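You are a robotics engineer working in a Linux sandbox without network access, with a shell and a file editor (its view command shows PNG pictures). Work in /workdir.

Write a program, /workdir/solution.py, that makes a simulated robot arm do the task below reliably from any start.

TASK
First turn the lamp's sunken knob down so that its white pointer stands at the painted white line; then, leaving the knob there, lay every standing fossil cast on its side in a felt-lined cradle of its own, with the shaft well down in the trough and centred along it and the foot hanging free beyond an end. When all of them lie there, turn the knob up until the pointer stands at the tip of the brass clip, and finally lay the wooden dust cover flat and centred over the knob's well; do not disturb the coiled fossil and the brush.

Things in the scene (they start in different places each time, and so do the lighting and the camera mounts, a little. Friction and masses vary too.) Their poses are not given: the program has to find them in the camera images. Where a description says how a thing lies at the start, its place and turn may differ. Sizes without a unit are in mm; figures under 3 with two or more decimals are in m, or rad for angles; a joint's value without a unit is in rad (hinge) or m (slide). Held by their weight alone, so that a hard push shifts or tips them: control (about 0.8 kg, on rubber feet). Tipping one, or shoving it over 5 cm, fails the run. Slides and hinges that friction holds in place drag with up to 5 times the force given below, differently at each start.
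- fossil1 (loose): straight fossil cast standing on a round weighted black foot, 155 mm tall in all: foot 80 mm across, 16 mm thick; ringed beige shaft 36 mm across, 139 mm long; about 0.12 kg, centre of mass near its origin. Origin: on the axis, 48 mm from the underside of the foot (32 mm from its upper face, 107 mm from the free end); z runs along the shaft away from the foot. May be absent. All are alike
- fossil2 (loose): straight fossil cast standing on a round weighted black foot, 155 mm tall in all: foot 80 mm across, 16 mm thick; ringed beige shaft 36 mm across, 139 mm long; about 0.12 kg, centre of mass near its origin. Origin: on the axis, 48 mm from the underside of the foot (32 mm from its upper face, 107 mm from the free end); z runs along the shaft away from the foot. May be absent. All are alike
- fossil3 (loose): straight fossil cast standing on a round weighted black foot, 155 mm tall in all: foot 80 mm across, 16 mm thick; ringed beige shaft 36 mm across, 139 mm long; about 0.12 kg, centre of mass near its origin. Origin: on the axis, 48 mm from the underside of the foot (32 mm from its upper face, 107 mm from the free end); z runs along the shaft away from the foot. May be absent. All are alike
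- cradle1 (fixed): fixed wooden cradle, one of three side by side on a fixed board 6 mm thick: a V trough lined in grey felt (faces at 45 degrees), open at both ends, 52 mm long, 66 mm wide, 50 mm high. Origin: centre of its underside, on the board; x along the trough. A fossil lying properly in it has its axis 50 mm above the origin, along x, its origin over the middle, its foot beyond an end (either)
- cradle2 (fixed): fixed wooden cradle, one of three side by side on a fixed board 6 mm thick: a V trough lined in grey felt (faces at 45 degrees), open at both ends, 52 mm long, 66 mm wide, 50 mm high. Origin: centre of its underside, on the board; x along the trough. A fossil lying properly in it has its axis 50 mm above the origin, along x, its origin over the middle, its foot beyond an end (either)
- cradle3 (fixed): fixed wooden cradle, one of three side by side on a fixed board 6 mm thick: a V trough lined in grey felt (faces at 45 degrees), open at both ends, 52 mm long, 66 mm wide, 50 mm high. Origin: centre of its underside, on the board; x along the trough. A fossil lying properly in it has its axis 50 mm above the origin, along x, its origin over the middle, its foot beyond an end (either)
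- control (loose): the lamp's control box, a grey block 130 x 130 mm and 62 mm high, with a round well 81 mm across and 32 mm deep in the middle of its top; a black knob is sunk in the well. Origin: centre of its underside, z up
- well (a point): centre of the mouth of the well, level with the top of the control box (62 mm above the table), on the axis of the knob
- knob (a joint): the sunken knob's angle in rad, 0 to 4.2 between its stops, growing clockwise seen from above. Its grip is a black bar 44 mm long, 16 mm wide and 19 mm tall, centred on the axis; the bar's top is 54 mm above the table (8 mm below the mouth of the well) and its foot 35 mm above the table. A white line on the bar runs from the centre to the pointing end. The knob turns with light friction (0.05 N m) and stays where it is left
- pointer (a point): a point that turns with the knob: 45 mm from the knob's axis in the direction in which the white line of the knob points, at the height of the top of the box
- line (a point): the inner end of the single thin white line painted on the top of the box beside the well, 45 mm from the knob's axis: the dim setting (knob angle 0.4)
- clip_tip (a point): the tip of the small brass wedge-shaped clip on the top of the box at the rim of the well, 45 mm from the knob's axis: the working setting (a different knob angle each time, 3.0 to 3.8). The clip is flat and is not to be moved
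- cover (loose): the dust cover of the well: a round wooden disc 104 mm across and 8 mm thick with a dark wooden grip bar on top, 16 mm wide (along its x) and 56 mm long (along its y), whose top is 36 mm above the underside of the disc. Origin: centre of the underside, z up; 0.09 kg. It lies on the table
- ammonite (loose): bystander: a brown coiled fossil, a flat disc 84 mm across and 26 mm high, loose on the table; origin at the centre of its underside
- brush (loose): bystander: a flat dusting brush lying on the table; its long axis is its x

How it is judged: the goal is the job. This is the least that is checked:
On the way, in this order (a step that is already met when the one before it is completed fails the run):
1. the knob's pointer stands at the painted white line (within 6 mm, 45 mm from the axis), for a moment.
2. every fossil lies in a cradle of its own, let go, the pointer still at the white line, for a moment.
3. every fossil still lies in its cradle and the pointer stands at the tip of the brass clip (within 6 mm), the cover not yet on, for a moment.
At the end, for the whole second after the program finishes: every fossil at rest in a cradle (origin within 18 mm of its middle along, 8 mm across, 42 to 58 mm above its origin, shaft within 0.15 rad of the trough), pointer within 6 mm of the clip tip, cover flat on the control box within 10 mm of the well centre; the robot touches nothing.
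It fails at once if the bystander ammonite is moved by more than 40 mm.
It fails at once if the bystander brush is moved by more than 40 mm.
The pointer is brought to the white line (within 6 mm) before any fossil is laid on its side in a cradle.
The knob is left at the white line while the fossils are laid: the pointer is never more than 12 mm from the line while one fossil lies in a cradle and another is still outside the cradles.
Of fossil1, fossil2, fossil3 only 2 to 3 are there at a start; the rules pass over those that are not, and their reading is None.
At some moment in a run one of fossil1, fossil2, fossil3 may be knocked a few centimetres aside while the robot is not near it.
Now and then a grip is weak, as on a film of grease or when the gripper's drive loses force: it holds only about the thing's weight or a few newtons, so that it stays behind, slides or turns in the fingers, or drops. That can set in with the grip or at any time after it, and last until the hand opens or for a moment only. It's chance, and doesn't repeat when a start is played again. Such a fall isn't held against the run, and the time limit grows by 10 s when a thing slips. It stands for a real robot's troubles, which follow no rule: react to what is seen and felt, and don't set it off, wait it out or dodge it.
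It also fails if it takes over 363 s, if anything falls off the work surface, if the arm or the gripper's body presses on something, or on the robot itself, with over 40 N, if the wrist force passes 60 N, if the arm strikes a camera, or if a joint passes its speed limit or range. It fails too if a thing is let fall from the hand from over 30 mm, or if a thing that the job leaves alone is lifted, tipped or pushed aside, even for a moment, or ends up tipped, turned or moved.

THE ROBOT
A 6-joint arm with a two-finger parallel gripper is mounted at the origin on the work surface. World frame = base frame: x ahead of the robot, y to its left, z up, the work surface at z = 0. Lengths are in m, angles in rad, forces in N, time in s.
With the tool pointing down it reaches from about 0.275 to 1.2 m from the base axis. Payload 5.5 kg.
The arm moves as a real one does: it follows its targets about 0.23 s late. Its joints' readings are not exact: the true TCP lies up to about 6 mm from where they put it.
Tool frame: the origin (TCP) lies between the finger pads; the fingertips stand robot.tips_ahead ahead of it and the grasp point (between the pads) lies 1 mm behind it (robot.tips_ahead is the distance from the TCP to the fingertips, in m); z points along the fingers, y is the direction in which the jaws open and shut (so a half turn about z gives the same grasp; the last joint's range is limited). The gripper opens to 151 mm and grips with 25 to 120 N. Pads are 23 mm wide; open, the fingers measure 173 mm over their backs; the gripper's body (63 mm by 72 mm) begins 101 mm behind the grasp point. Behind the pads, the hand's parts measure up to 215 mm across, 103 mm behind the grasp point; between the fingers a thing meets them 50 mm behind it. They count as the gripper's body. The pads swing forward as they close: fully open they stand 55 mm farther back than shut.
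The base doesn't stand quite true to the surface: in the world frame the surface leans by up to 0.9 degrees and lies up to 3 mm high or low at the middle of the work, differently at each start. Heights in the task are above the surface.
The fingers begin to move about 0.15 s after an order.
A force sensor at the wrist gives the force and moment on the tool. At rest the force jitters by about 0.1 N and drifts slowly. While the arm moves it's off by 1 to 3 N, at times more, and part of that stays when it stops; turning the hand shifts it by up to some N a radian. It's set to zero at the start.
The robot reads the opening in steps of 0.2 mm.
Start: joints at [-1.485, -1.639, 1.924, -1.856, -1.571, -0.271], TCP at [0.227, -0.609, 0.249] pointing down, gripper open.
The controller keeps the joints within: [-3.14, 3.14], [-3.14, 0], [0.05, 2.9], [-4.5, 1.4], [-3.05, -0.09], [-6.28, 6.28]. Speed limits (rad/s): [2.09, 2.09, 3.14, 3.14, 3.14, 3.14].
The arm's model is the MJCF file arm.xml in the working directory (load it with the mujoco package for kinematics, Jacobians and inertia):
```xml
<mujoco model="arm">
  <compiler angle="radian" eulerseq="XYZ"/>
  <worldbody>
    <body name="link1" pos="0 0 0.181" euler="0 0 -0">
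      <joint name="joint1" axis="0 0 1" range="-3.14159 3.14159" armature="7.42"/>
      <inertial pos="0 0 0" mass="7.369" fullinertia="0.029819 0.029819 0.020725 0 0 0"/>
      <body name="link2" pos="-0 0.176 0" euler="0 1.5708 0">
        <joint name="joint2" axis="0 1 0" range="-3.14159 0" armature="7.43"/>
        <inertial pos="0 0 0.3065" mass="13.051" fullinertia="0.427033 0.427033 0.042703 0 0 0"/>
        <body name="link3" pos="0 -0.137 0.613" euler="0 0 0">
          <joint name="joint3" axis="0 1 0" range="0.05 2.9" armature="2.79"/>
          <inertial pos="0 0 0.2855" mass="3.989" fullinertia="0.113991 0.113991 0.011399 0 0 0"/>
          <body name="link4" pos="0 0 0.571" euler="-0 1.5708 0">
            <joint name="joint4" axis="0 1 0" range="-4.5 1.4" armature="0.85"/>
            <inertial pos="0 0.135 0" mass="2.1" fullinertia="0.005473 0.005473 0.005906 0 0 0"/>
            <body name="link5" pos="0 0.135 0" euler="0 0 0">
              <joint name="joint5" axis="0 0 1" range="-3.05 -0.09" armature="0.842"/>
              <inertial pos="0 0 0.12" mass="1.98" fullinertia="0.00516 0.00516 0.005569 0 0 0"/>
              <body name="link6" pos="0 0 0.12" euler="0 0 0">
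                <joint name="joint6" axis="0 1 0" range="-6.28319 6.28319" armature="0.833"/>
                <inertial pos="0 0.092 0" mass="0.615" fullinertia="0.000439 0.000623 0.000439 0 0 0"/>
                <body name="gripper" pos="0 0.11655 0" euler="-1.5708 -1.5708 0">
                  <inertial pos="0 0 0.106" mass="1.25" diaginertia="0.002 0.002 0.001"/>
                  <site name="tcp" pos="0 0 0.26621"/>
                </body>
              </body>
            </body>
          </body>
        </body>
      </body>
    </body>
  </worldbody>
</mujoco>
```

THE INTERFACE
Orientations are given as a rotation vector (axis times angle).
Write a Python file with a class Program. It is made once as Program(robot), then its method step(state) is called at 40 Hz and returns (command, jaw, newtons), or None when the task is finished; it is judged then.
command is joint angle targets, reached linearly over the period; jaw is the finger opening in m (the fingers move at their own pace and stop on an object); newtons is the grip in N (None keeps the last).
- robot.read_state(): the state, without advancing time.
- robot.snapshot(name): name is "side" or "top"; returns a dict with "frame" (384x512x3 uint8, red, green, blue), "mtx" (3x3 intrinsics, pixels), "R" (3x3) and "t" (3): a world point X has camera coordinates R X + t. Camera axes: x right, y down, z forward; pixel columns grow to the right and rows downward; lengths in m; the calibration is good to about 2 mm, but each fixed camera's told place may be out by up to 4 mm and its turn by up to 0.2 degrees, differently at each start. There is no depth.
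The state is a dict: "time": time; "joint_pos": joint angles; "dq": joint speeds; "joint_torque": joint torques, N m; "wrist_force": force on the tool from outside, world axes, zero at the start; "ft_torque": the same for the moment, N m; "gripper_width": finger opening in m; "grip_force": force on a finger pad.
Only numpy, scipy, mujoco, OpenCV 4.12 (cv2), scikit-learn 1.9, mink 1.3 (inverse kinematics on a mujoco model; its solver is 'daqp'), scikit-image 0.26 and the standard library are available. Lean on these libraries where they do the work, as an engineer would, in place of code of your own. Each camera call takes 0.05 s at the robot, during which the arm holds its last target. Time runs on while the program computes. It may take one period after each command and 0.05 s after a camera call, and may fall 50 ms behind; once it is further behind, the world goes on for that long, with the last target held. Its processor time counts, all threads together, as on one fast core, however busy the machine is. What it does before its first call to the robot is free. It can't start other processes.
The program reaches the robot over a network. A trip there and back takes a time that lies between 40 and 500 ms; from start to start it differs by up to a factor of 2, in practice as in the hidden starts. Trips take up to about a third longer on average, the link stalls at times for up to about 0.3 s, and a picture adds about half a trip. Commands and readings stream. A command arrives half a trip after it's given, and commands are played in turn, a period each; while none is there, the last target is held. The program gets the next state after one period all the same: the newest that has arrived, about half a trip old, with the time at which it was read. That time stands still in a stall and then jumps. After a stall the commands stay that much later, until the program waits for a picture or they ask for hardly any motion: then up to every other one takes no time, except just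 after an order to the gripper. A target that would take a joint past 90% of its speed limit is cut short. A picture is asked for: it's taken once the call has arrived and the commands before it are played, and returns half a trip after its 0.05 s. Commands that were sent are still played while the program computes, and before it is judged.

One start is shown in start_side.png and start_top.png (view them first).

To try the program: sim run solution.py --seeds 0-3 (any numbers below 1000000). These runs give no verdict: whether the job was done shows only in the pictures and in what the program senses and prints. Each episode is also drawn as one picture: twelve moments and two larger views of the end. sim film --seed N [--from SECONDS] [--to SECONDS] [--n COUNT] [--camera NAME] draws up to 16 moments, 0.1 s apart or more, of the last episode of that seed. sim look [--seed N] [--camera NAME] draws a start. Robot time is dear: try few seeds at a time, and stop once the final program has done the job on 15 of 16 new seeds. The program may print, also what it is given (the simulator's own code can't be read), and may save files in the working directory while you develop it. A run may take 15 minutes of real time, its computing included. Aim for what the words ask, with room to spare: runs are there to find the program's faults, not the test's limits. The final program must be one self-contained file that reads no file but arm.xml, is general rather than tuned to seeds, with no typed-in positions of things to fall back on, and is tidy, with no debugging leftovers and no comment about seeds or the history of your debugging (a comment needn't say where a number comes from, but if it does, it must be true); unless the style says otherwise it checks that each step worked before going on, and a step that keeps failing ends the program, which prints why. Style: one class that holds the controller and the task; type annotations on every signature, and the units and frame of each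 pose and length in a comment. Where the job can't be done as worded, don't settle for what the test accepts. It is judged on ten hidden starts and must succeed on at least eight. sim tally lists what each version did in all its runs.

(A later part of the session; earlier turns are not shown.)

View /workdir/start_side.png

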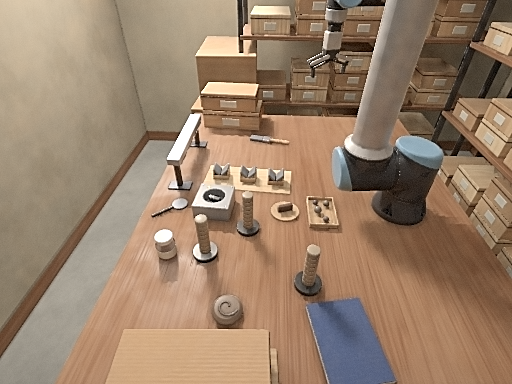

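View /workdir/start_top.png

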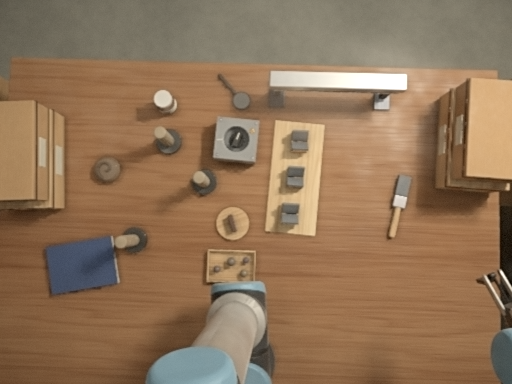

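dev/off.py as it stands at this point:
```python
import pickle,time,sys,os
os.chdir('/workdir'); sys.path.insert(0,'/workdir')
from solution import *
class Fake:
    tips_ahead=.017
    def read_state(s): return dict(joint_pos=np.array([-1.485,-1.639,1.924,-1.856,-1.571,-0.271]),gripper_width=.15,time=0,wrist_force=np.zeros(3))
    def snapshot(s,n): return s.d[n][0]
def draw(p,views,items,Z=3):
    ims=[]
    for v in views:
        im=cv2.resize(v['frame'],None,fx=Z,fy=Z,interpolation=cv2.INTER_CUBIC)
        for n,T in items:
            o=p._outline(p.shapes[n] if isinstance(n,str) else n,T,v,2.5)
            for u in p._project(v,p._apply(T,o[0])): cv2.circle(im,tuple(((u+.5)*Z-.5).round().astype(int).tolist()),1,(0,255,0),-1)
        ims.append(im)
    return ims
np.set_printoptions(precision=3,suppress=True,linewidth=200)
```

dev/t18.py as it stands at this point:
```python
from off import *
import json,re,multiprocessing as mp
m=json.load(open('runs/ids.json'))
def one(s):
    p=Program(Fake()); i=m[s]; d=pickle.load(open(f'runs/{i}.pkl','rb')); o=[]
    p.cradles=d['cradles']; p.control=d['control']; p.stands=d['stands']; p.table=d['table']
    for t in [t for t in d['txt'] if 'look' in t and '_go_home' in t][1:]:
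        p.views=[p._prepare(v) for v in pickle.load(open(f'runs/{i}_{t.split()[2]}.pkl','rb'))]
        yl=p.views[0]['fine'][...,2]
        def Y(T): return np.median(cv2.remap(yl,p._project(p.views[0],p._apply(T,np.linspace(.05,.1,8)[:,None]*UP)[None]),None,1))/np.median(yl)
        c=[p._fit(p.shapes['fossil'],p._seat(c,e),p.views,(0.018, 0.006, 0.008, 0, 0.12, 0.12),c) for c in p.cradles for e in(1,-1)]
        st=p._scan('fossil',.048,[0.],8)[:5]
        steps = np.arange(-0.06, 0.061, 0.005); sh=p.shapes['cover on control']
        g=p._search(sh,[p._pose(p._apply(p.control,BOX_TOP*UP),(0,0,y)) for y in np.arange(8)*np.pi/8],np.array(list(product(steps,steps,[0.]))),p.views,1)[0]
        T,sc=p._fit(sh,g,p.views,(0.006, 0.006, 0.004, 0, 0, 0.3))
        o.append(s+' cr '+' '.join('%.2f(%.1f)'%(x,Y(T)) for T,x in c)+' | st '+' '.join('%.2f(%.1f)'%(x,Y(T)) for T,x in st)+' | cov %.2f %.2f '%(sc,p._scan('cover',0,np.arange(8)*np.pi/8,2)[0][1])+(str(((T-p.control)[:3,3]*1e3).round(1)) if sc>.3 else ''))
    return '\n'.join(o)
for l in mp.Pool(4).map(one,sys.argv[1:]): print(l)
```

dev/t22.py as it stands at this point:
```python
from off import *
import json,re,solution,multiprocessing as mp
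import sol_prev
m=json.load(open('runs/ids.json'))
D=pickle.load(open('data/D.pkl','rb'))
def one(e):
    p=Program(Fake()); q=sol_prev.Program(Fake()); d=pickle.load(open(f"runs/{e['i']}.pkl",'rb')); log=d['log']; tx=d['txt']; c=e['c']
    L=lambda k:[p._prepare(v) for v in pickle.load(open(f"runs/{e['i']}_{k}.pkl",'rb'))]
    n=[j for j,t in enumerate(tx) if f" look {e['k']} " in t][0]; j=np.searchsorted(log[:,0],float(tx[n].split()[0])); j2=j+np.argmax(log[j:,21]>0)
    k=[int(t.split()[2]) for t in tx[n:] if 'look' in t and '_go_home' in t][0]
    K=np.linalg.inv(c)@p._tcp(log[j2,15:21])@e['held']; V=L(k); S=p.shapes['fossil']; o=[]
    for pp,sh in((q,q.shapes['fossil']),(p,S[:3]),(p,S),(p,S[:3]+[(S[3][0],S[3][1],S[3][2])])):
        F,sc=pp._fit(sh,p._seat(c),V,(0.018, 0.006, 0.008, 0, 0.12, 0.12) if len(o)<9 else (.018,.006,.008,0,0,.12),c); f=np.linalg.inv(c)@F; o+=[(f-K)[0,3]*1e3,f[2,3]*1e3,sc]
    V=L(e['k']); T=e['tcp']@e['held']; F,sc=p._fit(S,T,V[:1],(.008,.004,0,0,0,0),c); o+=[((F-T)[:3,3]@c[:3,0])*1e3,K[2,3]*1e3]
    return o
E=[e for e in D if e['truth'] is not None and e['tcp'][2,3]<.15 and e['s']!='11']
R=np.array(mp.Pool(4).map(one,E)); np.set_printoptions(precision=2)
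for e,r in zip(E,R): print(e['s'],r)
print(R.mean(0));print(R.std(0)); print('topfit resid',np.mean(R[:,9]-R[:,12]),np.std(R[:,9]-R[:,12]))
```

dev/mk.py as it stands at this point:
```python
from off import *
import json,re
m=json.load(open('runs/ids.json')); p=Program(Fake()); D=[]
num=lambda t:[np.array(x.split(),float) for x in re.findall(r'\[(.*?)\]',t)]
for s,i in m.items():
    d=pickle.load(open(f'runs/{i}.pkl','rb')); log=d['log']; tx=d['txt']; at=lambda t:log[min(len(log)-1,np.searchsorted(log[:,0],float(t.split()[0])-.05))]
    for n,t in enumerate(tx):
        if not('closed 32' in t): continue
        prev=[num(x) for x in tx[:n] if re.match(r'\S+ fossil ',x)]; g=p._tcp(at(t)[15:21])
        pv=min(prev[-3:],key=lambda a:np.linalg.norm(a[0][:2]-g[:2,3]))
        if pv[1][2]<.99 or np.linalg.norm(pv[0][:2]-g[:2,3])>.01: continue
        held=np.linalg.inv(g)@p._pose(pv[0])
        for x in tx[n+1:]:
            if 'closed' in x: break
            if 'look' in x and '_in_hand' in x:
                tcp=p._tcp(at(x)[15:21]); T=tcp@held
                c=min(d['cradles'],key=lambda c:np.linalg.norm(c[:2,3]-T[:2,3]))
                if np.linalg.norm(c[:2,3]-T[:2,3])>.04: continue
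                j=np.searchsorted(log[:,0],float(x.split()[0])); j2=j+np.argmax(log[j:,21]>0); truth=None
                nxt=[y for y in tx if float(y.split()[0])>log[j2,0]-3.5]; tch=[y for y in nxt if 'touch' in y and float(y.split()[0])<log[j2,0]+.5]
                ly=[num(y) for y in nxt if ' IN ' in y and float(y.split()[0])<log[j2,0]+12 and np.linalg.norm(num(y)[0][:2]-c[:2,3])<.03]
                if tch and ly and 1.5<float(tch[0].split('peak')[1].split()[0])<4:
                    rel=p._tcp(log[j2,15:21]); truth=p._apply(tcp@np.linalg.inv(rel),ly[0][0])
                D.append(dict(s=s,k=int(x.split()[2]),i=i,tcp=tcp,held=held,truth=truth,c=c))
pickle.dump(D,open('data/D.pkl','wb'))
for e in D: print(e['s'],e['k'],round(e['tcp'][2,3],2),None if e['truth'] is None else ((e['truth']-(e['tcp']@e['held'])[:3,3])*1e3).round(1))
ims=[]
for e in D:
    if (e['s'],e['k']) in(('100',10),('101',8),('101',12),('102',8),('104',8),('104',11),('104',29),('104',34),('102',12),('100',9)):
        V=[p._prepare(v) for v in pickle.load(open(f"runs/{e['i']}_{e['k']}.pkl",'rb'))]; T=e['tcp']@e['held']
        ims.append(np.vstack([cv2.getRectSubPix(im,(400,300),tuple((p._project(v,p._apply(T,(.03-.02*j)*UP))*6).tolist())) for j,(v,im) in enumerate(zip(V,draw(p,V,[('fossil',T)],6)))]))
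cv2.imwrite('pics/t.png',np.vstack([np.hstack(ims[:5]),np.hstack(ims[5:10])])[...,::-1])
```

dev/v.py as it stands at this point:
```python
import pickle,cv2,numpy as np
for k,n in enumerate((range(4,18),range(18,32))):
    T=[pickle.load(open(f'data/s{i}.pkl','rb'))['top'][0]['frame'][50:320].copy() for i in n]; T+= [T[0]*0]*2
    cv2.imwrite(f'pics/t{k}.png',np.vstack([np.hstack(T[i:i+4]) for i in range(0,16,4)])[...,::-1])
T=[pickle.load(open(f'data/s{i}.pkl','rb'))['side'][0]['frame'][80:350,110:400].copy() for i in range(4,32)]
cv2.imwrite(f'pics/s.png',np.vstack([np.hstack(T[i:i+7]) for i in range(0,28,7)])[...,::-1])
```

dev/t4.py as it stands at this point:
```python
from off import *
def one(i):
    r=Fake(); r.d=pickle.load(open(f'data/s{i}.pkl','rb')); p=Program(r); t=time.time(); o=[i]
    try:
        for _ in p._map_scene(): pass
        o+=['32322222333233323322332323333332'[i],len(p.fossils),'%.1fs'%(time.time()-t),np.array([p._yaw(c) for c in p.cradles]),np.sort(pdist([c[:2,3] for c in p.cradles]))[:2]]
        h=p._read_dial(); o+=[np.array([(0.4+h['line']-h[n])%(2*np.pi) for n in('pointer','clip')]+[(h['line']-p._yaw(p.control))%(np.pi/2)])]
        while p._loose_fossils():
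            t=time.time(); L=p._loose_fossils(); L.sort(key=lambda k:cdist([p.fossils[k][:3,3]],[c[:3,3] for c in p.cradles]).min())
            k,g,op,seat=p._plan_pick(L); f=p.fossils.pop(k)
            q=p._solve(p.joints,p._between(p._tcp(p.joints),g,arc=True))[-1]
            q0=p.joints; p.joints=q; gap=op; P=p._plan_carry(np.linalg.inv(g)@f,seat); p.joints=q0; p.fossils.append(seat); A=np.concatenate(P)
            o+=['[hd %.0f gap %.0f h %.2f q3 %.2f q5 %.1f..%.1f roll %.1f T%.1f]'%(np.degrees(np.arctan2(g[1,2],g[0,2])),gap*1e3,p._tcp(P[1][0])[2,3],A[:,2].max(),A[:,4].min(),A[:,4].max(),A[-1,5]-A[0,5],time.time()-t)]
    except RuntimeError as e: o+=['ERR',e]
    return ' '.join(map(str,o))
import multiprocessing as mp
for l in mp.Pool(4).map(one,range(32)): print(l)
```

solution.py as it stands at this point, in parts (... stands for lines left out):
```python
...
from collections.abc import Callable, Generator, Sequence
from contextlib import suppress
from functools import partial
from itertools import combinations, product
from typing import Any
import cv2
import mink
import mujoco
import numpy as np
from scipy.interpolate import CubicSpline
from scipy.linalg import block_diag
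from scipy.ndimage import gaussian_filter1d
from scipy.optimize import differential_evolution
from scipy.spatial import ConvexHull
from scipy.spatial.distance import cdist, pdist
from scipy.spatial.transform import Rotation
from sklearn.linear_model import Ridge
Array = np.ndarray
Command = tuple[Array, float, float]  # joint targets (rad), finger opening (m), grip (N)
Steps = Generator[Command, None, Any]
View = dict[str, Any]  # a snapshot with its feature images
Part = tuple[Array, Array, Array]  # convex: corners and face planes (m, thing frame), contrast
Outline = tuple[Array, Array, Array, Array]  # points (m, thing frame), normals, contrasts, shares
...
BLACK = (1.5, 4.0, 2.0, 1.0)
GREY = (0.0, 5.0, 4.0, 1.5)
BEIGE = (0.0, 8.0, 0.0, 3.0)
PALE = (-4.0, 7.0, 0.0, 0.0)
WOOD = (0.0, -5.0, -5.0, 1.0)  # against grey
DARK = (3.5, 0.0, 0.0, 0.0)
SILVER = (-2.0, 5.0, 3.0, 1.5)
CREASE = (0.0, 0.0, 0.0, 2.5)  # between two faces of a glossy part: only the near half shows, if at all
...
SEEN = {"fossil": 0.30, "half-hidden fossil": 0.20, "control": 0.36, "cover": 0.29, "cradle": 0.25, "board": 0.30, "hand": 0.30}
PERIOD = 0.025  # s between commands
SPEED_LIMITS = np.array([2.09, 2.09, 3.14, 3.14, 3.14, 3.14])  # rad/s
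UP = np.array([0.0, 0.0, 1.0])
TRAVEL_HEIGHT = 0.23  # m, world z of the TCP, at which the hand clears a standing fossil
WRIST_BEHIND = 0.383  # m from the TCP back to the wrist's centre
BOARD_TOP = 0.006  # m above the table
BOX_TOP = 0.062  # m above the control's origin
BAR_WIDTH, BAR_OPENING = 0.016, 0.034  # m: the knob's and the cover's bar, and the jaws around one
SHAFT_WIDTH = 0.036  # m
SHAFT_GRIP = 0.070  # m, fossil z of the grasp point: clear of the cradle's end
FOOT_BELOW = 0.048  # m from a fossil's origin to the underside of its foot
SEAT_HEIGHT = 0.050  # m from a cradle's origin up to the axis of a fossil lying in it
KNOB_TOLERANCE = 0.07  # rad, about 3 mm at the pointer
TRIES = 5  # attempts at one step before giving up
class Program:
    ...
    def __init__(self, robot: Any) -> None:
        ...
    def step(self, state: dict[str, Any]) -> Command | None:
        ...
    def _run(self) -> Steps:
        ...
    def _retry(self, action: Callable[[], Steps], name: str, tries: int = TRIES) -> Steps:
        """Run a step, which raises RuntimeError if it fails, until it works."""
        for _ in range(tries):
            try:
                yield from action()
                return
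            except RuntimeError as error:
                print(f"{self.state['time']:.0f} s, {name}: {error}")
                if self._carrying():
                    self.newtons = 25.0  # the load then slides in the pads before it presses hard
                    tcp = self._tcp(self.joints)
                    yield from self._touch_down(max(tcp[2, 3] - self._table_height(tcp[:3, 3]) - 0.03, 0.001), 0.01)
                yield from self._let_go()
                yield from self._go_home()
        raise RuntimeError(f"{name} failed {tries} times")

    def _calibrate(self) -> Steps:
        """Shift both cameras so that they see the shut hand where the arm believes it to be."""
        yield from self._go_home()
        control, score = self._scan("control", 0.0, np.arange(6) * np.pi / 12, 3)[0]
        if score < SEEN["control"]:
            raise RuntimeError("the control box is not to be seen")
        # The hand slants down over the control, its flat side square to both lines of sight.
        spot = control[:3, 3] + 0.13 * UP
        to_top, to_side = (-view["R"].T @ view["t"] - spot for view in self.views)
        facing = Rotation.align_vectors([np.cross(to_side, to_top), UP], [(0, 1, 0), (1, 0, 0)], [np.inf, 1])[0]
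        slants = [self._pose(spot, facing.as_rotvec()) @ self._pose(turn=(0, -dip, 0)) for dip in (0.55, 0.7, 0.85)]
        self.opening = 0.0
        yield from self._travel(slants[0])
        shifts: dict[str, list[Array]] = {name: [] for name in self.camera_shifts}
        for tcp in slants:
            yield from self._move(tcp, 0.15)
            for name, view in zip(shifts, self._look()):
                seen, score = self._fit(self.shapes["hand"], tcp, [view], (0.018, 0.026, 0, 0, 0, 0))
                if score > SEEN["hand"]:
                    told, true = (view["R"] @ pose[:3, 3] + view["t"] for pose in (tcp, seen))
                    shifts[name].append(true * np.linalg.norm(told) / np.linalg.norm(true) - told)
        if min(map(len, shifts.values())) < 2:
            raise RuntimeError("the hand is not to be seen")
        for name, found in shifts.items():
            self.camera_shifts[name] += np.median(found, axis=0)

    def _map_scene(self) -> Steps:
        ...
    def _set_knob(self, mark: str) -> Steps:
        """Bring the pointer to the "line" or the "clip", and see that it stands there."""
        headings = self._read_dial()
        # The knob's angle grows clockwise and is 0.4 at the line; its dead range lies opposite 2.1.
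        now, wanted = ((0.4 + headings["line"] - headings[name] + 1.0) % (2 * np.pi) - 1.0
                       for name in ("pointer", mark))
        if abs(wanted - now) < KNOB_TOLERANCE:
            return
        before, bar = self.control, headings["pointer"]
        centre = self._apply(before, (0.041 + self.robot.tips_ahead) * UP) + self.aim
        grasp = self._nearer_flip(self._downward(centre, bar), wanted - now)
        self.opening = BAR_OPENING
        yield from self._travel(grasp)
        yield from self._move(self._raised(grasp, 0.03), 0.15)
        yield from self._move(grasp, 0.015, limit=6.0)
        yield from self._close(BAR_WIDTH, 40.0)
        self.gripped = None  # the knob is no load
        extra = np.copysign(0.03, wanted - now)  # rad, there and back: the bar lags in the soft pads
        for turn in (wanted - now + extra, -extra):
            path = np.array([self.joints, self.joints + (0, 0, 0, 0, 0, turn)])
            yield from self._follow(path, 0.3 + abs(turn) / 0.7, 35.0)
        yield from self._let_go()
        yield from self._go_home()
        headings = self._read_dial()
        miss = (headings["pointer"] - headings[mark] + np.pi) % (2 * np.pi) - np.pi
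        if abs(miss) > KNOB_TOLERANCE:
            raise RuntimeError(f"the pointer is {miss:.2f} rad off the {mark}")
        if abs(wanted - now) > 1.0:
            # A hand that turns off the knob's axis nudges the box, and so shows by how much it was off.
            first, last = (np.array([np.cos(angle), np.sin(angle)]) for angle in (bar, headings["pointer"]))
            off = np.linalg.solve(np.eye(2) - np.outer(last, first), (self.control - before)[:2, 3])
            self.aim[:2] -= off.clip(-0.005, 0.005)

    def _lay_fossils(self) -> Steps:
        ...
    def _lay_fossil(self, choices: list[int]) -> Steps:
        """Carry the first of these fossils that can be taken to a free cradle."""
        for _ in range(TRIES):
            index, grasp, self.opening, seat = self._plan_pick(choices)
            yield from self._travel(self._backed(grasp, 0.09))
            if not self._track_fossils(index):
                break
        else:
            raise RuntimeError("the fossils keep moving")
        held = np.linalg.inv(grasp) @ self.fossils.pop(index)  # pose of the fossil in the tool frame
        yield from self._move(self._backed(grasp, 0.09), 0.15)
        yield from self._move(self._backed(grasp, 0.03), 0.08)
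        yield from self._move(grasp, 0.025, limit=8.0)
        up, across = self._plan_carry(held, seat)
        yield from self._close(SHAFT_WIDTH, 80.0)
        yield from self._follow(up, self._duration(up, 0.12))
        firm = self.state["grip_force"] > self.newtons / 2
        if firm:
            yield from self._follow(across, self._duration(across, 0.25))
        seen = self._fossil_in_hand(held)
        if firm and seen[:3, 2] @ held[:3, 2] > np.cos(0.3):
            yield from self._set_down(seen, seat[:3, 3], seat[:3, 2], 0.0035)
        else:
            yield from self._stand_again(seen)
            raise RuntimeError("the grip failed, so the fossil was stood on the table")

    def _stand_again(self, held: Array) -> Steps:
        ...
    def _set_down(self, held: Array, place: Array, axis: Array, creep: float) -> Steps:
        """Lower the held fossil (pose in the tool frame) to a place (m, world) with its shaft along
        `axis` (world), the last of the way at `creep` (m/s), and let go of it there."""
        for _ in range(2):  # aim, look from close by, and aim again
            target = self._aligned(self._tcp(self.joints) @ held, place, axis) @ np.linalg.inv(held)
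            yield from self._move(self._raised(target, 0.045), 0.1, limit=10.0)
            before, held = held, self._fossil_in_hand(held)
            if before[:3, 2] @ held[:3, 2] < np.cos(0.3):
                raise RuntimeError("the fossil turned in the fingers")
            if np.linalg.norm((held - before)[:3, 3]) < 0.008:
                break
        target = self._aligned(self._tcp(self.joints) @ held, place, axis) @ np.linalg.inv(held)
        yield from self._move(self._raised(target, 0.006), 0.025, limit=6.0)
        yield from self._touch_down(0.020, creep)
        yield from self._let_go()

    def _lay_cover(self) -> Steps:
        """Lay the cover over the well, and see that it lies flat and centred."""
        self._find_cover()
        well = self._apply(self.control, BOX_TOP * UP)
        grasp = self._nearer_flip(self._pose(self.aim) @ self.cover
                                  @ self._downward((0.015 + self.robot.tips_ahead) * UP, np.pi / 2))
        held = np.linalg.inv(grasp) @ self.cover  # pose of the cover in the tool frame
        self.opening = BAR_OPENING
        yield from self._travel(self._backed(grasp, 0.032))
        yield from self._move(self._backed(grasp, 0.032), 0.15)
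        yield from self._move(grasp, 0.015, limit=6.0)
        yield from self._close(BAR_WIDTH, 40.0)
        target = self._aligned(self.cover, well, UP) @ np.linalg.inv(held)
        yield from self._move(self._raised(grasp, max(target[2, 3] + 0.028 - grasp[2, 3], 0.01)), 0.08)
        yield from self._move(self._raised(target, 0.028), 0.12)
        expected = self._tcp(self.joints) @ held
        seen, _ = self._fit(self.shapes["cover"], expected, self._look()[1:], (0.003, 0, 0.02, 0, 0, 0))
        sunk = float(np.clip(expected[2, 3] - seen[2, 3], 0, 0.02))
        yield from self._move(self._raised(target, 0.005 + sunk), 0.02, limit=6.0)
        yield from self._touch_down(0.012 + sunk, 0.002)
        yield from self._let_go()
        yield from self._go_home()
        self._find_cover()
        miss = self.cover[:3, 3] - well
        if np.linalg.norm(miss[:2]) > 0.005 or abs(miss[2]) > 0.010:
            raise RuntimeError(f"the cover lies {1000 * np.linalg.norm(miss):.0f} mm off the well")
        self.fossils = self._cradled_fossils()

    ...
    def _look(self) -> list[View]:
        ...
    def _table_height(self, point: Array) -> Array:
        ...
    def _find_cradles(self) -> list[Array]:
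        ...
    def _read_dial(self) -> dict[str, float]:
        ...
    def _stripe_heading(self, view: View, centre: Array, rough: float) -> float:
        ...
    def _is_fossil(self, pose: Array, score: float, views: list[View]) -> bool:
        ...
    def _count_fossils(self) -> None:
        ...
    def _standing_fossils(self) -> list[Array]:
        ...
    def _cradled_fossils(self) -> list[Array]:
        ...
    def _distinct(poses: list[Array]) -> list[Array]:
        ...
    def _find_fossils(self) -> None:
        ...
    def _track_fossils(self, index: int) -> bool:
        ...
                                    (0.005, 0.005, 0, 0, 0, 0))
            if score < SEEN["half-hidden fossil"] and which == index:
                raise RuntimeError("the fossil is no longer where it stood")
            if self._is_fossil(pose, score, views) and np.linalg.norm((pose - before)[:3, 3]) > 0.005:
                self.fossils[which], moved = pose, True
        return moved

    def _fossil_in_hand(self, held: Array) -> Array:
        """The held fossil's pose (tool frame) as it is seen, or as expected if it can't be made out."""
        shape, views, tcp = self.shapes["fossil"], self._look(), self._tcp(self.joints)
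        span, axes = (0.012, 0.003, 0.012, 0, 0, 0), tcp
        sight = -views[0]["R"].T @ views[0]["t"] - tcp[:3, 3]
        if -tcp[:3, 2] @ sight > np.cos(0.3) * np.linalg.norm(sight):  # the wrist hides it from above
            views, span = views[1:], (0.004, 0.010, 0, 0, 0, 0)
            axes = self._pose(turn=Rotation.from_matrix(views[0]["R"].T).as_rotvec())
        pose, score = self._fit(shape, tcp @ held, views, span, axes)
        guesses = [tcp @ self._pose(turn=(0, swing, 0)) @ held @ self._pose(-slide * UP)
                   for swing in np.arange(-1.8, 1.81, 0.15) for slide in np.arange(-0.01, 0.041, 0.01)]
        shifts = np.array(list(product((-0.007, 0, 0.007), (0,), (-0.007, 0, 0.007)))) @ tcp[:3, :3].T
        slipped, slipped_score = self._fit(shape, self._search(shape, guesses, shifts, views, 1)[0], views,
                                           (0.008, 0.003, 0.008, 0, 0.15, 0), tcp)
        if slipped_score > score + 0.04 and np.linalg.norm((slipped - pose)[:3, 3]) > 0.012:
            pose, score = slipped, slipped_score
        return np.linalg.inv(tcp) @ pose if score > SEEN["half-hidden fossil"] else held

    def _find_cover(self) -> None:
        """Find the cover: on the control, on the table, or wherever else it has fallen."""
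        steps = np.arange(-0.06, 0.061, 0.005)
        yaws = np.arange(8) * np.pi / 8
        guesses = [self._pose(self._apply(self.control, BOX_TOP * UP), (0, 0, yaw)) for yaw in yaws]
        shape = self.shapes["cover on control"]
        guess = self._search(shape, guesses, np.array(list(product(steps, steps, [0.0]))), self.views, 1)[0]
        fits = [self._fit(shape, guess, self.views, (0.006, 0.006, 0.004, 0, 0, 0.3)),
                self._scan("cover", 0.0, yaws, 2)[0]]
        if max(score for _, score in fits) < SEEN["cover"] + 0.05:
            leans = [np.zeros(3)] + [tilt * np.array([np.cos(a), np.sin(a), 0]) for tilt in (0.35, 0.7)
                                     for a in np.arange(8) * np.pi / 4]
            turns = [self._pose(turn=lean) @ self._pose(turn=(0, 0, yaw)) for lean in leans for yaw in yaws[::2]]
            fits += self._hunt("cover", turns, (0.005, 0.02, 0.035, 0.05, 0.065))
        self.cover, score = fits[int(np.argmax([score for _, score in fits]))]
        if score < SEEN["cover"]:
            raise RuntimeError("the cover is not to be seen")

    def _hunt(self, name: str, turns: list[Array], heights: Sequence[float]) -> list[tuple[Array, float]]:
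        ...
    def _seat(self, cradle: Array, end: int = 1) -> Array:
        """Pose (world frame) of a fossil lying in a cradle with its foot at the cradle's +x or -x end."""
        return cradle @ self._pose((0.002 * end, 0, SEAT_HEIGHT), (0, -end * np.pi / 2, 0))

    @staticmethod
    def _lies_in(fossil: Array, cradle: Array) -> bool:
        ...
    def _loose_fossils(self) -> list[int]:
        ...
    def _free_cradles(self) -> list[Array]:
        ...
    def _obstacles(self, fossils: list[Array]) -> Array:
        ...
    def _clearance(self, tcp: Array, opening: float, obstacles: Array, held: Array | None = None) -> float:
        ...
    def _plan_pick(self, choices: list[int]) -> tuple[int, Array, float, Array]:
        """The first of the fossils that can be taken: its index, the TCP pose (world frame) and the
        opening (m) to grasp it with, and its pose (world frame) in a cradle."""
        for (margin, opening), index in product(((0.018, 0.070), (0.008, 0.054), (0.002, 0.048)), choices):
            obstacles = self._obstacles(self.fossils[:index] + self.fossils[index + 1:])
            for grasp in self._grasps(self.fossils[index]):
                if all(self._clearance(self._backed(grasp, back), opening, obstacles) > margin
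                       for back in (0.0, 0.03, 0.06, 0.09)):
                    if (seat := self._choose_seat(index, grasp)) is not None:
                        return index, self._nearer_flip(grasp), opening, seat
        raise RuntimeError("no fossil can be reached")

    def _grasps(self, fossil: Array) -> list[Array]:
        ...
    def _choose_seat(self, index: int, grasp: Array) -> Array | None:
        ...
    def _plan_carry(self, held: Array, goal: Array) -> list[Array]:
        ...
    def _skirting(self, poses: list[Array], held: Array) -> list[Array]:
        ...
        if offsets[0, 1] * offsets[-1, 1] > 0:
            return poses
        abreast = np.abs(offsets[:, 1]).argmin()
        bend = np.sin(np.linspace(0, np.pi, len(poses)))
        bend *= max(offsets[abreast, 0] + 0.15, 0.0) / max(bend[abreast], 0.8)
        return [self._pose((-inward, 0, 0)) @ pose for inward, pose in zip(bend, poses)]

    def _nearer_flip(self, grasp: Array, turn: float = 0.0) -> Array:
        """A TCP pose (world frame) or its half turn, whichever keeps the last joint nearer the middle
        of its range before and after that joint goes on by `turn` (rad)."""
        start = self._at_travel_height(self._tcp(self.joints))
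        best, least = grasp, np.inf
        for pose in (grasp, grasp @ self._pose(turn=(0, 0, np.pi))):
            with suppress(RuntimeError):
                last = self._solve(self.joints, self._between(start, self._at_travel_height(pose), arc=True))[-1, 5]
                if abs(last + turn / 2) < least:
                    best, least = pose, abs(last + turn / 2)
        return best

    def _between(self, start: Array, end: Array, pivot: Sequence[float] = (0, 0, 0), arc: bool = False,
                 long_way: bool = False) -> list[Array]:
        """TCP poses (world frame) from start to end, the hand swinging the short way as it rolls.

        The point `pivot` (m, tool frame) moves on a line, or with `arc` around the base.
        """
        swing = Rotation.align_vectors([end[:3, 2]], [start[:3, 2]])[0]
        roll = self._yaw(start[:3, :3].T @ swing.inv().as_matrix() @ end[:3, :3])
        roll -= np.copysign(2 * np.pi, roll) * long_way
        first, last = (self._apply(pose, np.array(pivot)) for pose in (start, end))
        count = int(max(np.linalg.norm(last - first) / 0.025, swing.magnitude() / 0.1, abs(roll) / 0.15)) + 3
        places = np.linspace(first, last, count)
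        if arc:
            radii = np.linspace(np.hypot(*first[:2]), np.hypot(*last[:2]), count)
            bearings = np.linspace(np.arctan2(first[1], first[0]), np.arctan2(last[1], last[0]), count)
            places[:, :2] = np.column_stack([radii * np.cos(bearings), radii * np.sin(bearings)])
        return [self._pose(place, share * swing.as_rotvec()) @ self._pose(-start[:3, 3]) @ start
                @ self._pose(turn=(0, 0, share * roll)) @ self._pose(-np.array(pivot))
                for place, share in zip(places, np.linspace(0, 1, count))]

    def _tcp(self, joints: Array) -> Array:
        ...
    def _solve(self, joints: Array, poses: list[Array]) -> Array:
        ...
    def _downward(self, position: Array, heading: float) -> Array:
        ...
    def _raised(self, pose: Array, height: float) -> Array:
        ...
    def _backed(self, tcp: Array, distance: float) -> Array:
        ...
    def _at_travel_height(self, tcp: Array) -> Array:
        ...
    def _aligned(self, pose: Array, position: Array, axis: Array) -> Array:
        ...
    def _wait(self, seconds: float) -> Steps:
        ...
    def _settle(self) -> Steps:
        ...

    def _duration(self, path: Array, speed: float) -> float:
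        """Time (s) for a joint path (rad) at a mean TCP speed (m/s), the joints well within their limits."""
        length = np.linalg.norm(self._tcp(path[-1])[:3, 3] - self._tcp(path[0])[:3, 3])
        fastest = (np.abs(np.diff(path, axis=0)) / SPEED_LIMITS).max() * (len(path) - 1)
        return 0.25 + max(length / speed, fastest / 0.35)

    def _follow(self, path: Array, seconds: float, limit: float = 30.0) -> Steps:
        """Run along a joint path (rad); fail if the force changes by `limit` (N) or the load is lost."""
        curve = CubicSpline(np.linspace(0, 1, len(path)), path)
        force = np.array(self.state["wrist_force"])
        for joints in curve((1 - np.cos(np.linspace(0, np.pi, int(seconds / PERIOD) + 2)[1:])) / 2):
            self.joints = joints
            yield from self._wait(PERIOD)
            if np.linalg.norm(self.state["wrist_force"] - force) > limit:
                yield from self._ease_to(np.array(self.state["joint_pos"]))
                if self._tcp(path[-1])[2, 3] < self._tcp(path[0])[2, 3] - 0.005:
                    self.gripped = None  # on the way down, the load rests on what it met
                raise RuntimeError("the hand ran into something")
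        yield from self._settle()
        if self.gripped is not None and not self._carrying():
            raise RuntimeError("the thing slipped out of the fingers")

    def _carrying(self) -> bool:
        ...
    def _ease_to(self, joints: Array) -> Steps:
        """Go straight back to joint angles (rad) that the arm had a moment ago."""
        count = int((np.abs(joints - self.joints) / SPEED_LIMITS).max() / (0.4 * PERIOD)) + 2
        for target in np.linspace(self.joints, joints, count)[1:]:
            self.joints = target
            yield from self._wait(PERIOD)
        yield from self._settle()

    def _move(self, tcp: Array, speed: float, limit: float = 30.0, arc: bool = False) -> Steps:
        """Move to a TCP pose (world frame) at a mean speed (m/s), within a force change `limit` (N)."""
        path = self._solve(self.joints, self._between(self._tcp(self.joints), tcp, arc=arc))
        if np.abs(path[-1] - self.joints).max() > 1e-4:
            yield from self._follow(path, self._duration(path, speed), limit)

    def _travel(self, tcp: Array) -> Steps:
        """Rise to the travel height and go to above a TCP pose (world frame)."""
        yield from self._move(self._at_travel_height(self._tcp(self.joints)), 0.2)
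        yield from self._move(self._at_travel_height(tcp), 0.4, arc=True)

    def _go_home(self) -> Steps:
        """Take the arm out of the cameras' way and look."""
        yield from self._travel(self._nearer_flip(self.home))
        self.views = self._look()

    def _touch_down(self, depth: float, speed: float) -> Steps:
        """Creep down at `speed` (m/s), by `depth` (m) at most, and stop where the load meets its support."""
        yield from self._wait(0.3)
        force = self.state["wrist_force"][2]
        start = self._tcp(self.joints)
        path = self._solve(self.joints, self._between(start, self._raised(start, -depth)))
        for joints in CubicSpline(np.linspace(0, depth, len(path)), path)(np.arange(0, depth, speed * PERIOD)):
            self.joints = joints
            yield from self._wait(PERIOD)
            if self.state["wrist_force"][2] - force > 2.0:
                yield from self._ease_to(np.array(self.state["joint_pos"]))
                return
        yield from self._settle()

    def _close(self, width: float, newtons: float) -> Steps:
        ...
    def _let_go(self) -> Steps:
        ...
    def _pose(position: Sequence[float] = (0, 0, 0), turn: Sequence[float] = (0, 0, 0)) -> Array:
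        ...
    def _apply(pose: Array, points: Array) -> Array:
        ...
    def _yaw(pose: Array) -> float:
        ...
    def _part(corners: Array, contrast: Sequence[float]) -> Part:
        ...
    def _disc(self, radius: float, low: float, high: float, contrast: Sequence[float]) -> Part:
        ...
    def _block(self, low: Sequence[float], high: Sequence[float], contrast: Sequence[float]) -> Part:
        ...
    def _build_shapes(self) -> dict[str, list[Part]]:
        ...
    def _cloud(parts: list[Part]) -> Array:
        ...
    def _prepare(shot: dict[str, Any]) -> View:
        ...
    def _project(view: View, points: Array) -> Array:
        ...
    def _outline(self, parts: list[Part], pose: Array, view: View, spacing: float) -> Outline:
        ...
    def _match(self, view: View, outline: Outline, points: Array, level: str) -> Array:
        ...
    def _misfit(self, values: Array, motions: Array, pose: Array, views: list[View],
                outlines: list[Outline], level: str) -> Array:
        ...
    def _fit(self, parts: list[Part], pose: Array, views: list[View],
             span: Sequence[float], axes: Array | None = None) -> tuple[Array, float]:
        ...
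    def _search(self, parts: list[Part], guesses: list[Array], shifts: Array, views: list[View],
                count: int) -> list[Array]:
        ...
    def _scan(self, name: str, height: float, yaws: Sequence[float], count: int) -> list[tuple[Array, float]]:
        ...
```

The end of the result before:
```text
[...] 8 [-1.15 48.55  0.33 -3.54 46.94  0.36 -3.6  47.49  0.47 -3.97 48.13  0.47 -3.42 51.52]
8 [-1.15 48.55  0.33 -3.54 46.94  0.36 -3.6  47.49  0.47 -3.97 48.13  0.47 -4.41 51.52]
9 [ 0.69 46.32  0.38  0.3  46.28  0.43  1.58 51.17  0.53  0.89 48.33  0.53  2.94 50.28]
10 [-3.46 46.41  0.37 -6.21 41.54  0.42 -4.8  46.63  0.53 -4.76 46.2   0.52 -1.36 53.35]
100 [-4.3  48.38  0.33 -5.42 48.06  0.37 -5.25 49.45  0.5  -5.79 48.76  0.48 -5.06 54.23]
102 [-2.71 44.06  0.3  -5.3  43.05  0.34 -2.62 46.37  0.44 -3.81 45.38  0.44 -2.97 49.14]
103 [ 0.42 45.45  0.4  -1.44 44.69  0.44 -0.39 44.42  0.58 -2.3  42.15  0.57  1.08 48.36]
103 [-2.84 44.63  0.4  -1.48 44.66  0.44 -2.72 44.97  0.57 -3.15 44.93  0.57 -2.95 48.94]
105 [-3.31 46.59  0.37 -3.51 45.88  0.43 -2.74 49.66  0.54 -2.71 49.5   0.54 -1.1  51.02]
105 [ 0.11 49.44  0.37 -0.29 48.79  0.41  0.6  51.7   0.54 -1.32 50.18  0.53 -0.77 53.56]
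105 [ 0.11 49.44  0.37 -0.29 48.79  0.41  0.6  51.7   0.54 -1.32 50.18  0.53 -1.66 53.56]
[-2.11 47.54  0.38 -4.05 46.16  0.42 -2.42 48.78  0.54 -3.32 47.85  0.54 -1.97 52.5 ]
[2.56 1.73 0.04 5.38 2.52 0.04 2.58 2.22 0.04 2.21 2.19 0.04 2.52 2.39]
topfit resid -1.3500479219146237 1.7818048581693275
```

```bash
cd /workdir; python - <<'E'
s=open('solution.py').read()
def rep(a,b):
    global s
    assert s.count(a)==1,a
    s=s.replace(a,b)
def sect(a,b,new):
    global s
    i=s.index(a); j=s.index(b,i); s=s[:i]+new+s[j:]
sect("        for _ in range(2):  # aim, look","        yield from self._let_go()\n\n    def _lay_cover",'''        target = self._aligned(self._tcp(self.joints) @ held, place, axis) @ np.linalg.inv(held)
        yield from self._move(self._raised(target, 0.045), 0.1, limit=10.0)
        yield from self._move(self._raised(target, 0.008), 0.025, limit=6.0)
        yield from self._touch_down(0.022, creep)
''')
sect("    def _fossil_in_hand","    def _find_cover",'''    def _fossil_in_hand(self, held: Array) -> Array:
        """The held fossil's pose (tool frame): `held`, unless it is plainly seen to have slid or swung."""
        shape, views, tcp = self.shapes["fossil"], self._look(), self._tcp(self.joints)
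        sight = -views[0]["R"].T @ views[0]["t"] - tcp[:3, 3]
        if -tcp[:3, 2] @ sight > np.cos(0.3) * np.linalg.norm(sight):  # the wrist hides it from above
            views = views[1:]
        span = (0.005, 0.003, 0.005, 0, 0.08, 0)
        _, score = self._fit(shape, tcp @ held, views, span, tcp)
        guesses = [tcp @ self._pose(turn=(0, swing, 0)) @ held @ self._pose(-slide * UP)
                   for swing in np.arange(-1.8, 1.81, 0.1) for slide in np.arange(-0.008, 0.041, 0.008)]
        shifts = np.array(list(product((-0.005, 0, 0.005), (0,), (-0.005, 0, 0.005)))) @ tcp[:3, :3].T
        seen, seen_score = self._fit(shape, self._search(shape, guesses, shifts, views, 1)[0], views, span, tcp)
        return np.linalg.inv(tcp) @ seen if seen_score > max(score + 0.1, SEEN["fossil"]) else held

''')
rep("(0.002 * end, 0, SEAT_HEIGHT)","(0.004 * end, 0, SEAT_HEIGHT)")
rep('''with its foot at the cradle's +x or -x end."""''','''with its foot at the cradle's +x or -x end.

        It is a little towards that end, because a centred foot clears the cradle by only 6 mm.
        """''')
rep("0.001), 0.01)","0.001), 0.007)")
# wrist
sect("    def _nearer_flip(","    def _between","")
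sect("    def _travel(","    def _touch_down",'''    def _travel(self, tcp: Array, next_turn: float = 0.0, symmetry: float = np.pi) -> Steps:
        """Rise to the travel height and go to above a TCP pose (world frame); return the pose used.

        That may be the given one rolled by multiples of `symmetry` (rad), to keep the last joint near
        the middle of its range before and after it goes on by `next_turn` (rad).
        """
        yield from self._move(self._at_travel_height(self._tcp(self.joints)), 0.2)
        unwound = np.append(self.joints[:5], 0.0)
        path = self._solve(unwound, self._between(self._tcp(unwound), self._at_travel_height(tcp), arc=True))
        roll = -symmetry * round((path[-1, 5] + next_turn / 2) / symmetry)
        path[:, 5] = np.linspace(self.joints[5], path[-1, 5] + roll, len(path))
        if np.abs(path[-1] - self.joints).max() > 1e-3:
            yield from self._follow(path, self._duration(path, 0.4))
        return tcp @ self._pose(turn=(0, 0, roll))

    def _go_home(self) -> Steps:
        """Take the arm out of the cameras' way and look."""
        yield from self._travel(self.home)
        self.views = self._look()

''')
rep("limit: float = 30.0, arc: bool = False) -> Steps:","limit: float = 30.0) -> Steps:")
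rep("self._tcp(self.joints), tcp, arc=arc))","self._tcp(self.joints), tcp))")
rep("self._travel(slants[0])","self._travel(slants[0], symmetry=2 * np.pi)")
rep('''        grasp = self._nearer_flip(self._downward(centre, bar), wanted - now)
        self.opening = BAR_OPENING
        yield from self._travel(grasp)
''','''        self.opening = BAR_OPENING
        grasp = yield from self._travel(self._downward(centre, bar), wanted - now)
''')
rep('''            yield from self._travel(self._backed(grasp, 0.09))
''','''            grasp = self._backed((yield from self._travel(self._backed(grasp, 0.09))), -0.09)
''')
rep("index, self._nearer_flip(grasp), opening","index, grasp, opening")
sect("        grasp = self._nearer_flip(self._pose(self.aim)","        yield from self._move(self._backed(grasp, 0.032), 0.15)",'''        grip = self._downward((0.015 + self.robot.tips_ahead) * UP, np.pi / 2)  # TCP pose, cover frame
        self.opening = BAR_OPENING
        grasp = yield from self._travel(self._pose(self.aim) @ self.cover @ grip)
        held = np.linalg.inv(grasp) @ self.cover  # pose of the cover in the tool frame
''')
open('solution.py','w').write(s)
E
cat > dev/t23.py <<'E'
from off import *
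import multiprocessing as mp
D=pickle.load(open('data/D.pkl','rb'))
class P(Program):
    def _fit(s,*a): r=super()._fit(*a); s.f.append(r); return r
def one(e):
    p=P(Fake()); p.f=[]; p._look=lambda:[p._prepare(v) for v in pickle.load(open(f"runs/{e['i']}_{e['k']}.pkl",'rb'))]; p._tcp=lambda q:e['tcp']
    t=time.time(); h=p._fossil_in_hand(e['held']); return '%s:%d %.2f %.2f %s'%(e['s'],e['k'],p.f[0][1],p.f[1][1],'' if h is e['held'] else 'SLIP')
print(' | '.join(mp.Pool(4).map(one,D)))
E
export OMP_NUM_THREADS=1; python dev/t23.py; python dev/t18.py 3 5 100 101 102 103 104 105 | cut -c1-170 | awk 'NR%2'; cat > dev/t24.py <<'E'
from off import *
import multiprocessing as mp
def one(i):
    r=Fake(); r.d=pickle.load(open(f'data/s{i}.pkl','rb')); p=Program(r); p.views=p._look(); n=int('32322222333233323322332323333332'[i])
    f=p._scan('fossil',.048,[0.],8); return f[n-1][1],f[n][1],max([s for T,s in f[n:] if p._is_fossil(T,1,p.views)]+[0])
R=np.array(mp.Pool(4).map(one,range(32))); print(np.sort(R[:,0])[:5],np.sort(R[:,1])[-5:],np.sort(R[:,2])[-5:])
E
python dev/t24.py
```

```text
0:7 0.52 0.53  | 0:10 0.49 0.49  | 0:13 0.53 0.53  | 1:9 0.46 0.46  | 2:7 0.53 0.53  | 2:10 0.52 0.52  | 2:13 0.49 0.49  | 3:7 0.39 0.39  | 3:10 0.50 0.50  | 4:7 0.47 0.47  | 4:10 0.45 0.47  | 5:7 0.53 0.53  | 5:10 0.53 0.53  | 7:6 0.30 0.50 SLIP | 7:12 0.53 0.55  | 7:13 0.52 0.51  | 8:12 0.58 0.58  | 8:13 0.49 0.47  | 8:14 0.48 0.47  | 9:6 0.26 0.54 SLIP | 9:11 0.43 0.47  | 9:12 0.47 0.48  | 10:7 0.50 0.48  | 10:8 0.46 0.47  | 11:6 0.54 0.54  | 11:7 0.47 0.47  | 100:9 0.42 0.43  | 100:10 0.39 0.45  | 100:13 0.45 0.45  | 100:14 0.44 0.44  | 101:7 0.55 0.53  | 101:8 0.47 0.47  | 101:11 0.52 0.52  | 101:12 0.48 0.48  | 101:13 0.48 0.47  | 102:7 0.45 0.47  | 102:8 0.46 0.46  | 102:11 0.45 0.47  | 102:12 0.48 0.47  | 103:7 0.54 0.54  | 103:8 0.53 0.51  | 103:11 0.51 0.51  | 103:12 0.49 0.49  | 104:7 0.54 0.54  | 104:8 0.51 0.54  | 104:11 0.51 0.52  | 104:17 0.54 0.52  | 104:23 0.51 0.52  |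 104:28 0.53 0.52  | 104:29 0.51 0.51  | 104:30 0.60 0.60  | 104:33 0.51 0.55  | 104:34 0.50 0.50  | 105:9 0.56 0.56  | 105:10 0.49 0.49  | 105:13 0.56 0.56  | 105:14 0.45 0.45  | 105:15 0.47 0.47 
3 cr 0.17(1.1) 0.19(1.0) 0.26(1.0) 0.23(1.0) 0.26(1.0) 0.20(1.0) | st 0.58(0.8) 0.50(0.7) 0.30(0.3) 0.29(0.3) 0.29(0.3) | cov 0.13 0.52 
3 cr 0.18(1.1) 0.19(1.0) 0.52(0.8) 0.23(0.8) 0.25(1.0) 0.21(1.1) | st 0.58(0.8) 0.30(0.3) 0.29(0.8) 0.29(0.3) 0.28(1.0) | cov 0.14 0.51 
3 cr 0.17(1.1) 0.19(1.0) 0.52(0.8) 0.19(1.0) 0.53(0.8) 0.20(0.8) | st 0.30(0.3) 0.29(0.3) 0.29(0.8) 0.28(1.0) 0.28(0.8) | cov 0.13 0.51 
3 cr 0.17(1.1) 0.19(1.0) 0.52(0.8) 0.19(1.0) 0.52(0.8) 0.20(0.8) | st 0.30(0.3) 0.29(0.8) 0.29(0.3) 0.29(1.0) 0.28(0.8) | cov 0.45 0.26 [ 1.3 -0.4 61.8]
5 cr 0.20(1.1) 0.19(1.0) 0.20(1.0) 0.19(1.0) 0.27(1.0) 0.20(1.0) | st 0.60(0.8) 0.54(0.8) 0.33(0.3) 0.32(0.3) 0.28(0.2) | cov 0.08 0.54 
5 cr 0.60(0.8) 0.21(1.0) 0.20(1.0) 0.18(1.0) 0.60(0.8) 0.19(1.0) | st 0.39(0.8) 0.33(0.3) 0.32(0.3) 0.28(0.6) 0.27(0.8) | cov 0.14 0.57 
5 cr 0.60(0.8) 0.26(1.0) 0.20(1.0) 0.18(1.0) 0.60(0.8) 0.20(1.0) | st 0.38(0.8) 0.33(0.3) 0.32(0.3) 0.29(0.7) 0.27(0.9) | cov 0.49 0.28 [-1.3 -1.9 62. ]
100 cr 0.27(0.7) 0.20(1.0) 0.24(1.0) 0.18(1.0) 0.26(1.1) 0.22(1.0) | st 0.61(0.8) 0.54(0.8) 0.30(0.2) 0.30(0.2) 0.26(0.3) | cov 0.10 0.52 
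100 cr 0.45(0.9) 0.21(1.0) 0.25(1.0) 0.19(1.0) 0.26(1.1) 0.22(1.0) | st 0.60(0.8) 0.30(0.2) 0.29(0.3) 0.28(0.9) 0.28(0.2) | cov 0.10 0.52 
100 cr 0.45(0.9) 0.21(1.0) 0.24(1.0) 0.18(1.0) 0.50(0.9) 0.21(1.0) | st 0.30(0.2) 0.29(0.2) 0.28(0.3) 0.28(0.9) 0.26(0.8) | cov 0.09 0.52 
100 cr 0.45(0.9) 0.16(1.0) 0.25(1.0) 0.18(1.0) 0.49(0.8) 0.20(1.0) | st 0.29(0.2) 0.29(0.2) 0.27(0.8) 0.26(0.8) 0.24(0.3) | cov 0.44 0.19 [ 0.2  2.7 59.3]
101 cr 0.21(1.0) 0.24(0.9) 0.18(0.9) 0.19(1.0) 0.19(1.0) 0.19(1.0) | st 0.63(0.8) 0.54(0.8) 0.34(0.4) 0.30(0.3) 0.28(0.4) | cov 0.13 0.56 
101 cr 0.52(0.8) 0.22(0.9) 0.48(0.8) 0.18(1.0) 0.20(1.0) 0.18(1.0) | st 0.35(0.3) 0.30(0.3) 0.30(0.8) 0.29(0.8) 0.28(0.3) | cov 0.13 0.56 
101 cr 0.52(0.8) 0.22(1.0) 0.48(0.8) 0.17(1.0) 0.21(1.0) 0.19(1.0) | st 0.35(0.3) 0.31(0.8) 0.30(0.3) 0.29(0.8) 0.28(0.3) | cov 0.49 0.29 [ 0.5  0.7 60.7]
102 cr 0.23(1.0) 0.18(1.0) 0.26(0.9) 0.22(0.8) 0.22(0.9) 0.18(1.0) | st 0.58(0.7) 0.57(0.7) 0.31(0.3) 0.31(1.0) 0.30(0.2) | cov 0.12 0.48 
102 cr 0.48(0.7) 0.19(0.9) 0.25(0.9) 0.22(0.8) 0.44(0.7) 0.19(0.9) | st 0.32(0.3) 0.30(0.2) 0.29(0.7) 0.27(0.4) 0.26(1.0) | cov 0.12 0.49 
103 cr 0.22(1.0) 0.20(1.0) 0.19(1.0) 0.19(1.0) 0.23(1.0) 0.21(1.0) | st 0.63(0.8) 0.58(0.8) 0.32(0.4) 0.30(0.4) 0.28(0.9) | cov 0.12 0.47 
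103 cr 0.22(1.0) 0.20(1.0) 0.57(0.8) 0.19(1.0) 0.58(0.8) 0.19(1.0) | st 0.32(0.4) 0.31(0.8) 0.31(0.4) 0.29(0.5) 0.27(0.9) | cov 0.12 0.60 
103 cr 0.22(1.0) 0.20(1.0) 0.56(0.8) 0.18(1.0) 0.58(0.8) 0.21(1.0) | st 0.32(0.4) 0.31(0.8) 0.31(0.4) 0.28(1.0) 0.27(1.0) | cov 0.47 0.27 [-0.7  0.3 62.7]
104 cr 0.25(1.0) 0.19(1.0) 0.17(1.0) 0.18(1.0) 0.28(1.0) 0.17(1.0) | st 0.70(0.8) 0.68(0.8) 0.66(0.8) 0.33(0.3) 0.30(0.9) | cov 0.16 0.55 
104 cr 0.24(1.0) 0.19(1.0) 0.17(0.9) 0.17(1.0) 0.61(0.8) 0.26(1.0) | st 0.70(0.8) 0.68(0.8) 0.34(0.3) 0.32(0.8) 0.30(0.3) | cov 0.16 0.55 
104 cr 0.24(1.0) 0.19(1.0) 0.17(1.0) 0.18(1.0) 0.61(0.7) 0.27(1.0) | st 0.72(0.8) 0.70(0.8) 0.33(0.3) 0.32(0.8) 0.29(0.3) | cov 0.16 0.58 
104 cr 0.55(0.8) 0.25(1.0) 0.32(0.9) 0.32(1.0) 0.61(0.7) 0.25(1.0) | st 0.35(0.8) 0.33(0.3) 0.32(0.7) 0.31(0.8) 0.29(0.3) | cov 0.15 0.57 
104 cr 0.54(0.8) 0.26(1.0) 0.55(0.8) 0.22(1.0) 0.61(0.7) 0.25(1.0) | st 0.36(0.8) 0.35(0.8) 0.33(0.3) 0.32(0.8) 0.29(0.3) | cov 0.15 0.57 
105 cr 0.23(1.0) 0.24(1.0) 0.19(1.0) 0.20(1.0) 0.20(1.1) 0.21(1.0) | st 0.62(0.7) 0.50(0.7) 0.30(0.3) 0.30(0.4) 0.29(0.3) | cov 0.10 0.54 
105 cr 0.23(1.0) 0.25(1.0) 0.18(1.0) 0.20(1.1) 0.19(1.0) 0.20(1.0) | st 0.59(0.7) 0.52(0.7) 0.30(0.3) 0.30(0.3) 0.29(0.3) | cov 0.12 0.54 
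105 cr 0.55(0.8) 0.18(1.0) 0.53(0.8) 0.19(1.0) 0.20(1.0) 0.20(1.0) | st 0.31(0.8) 0.30(0.3) 0.30(0.3) 0.29(0.3) 0.28(0.7) | cov 0.12 0.54 
105 cr 0.54(0.8) 0.23(1.0) 0.54(0.8) 0.19(1.0) 0.20(1.0) 0.20(1.0) | st 0.31(0.8) 0.30(0.3) 0.30(0.4) 0.29(0.3) 0.28(0.7) | cov 0.46 0.19 [-2.   0.5 60. ]
[0.473 0.484 0.484 0.495 0.499] [0.347 0.35  0.352 0.357 0.361] [0.284 0.288 0.306 0.313 0.322]
```

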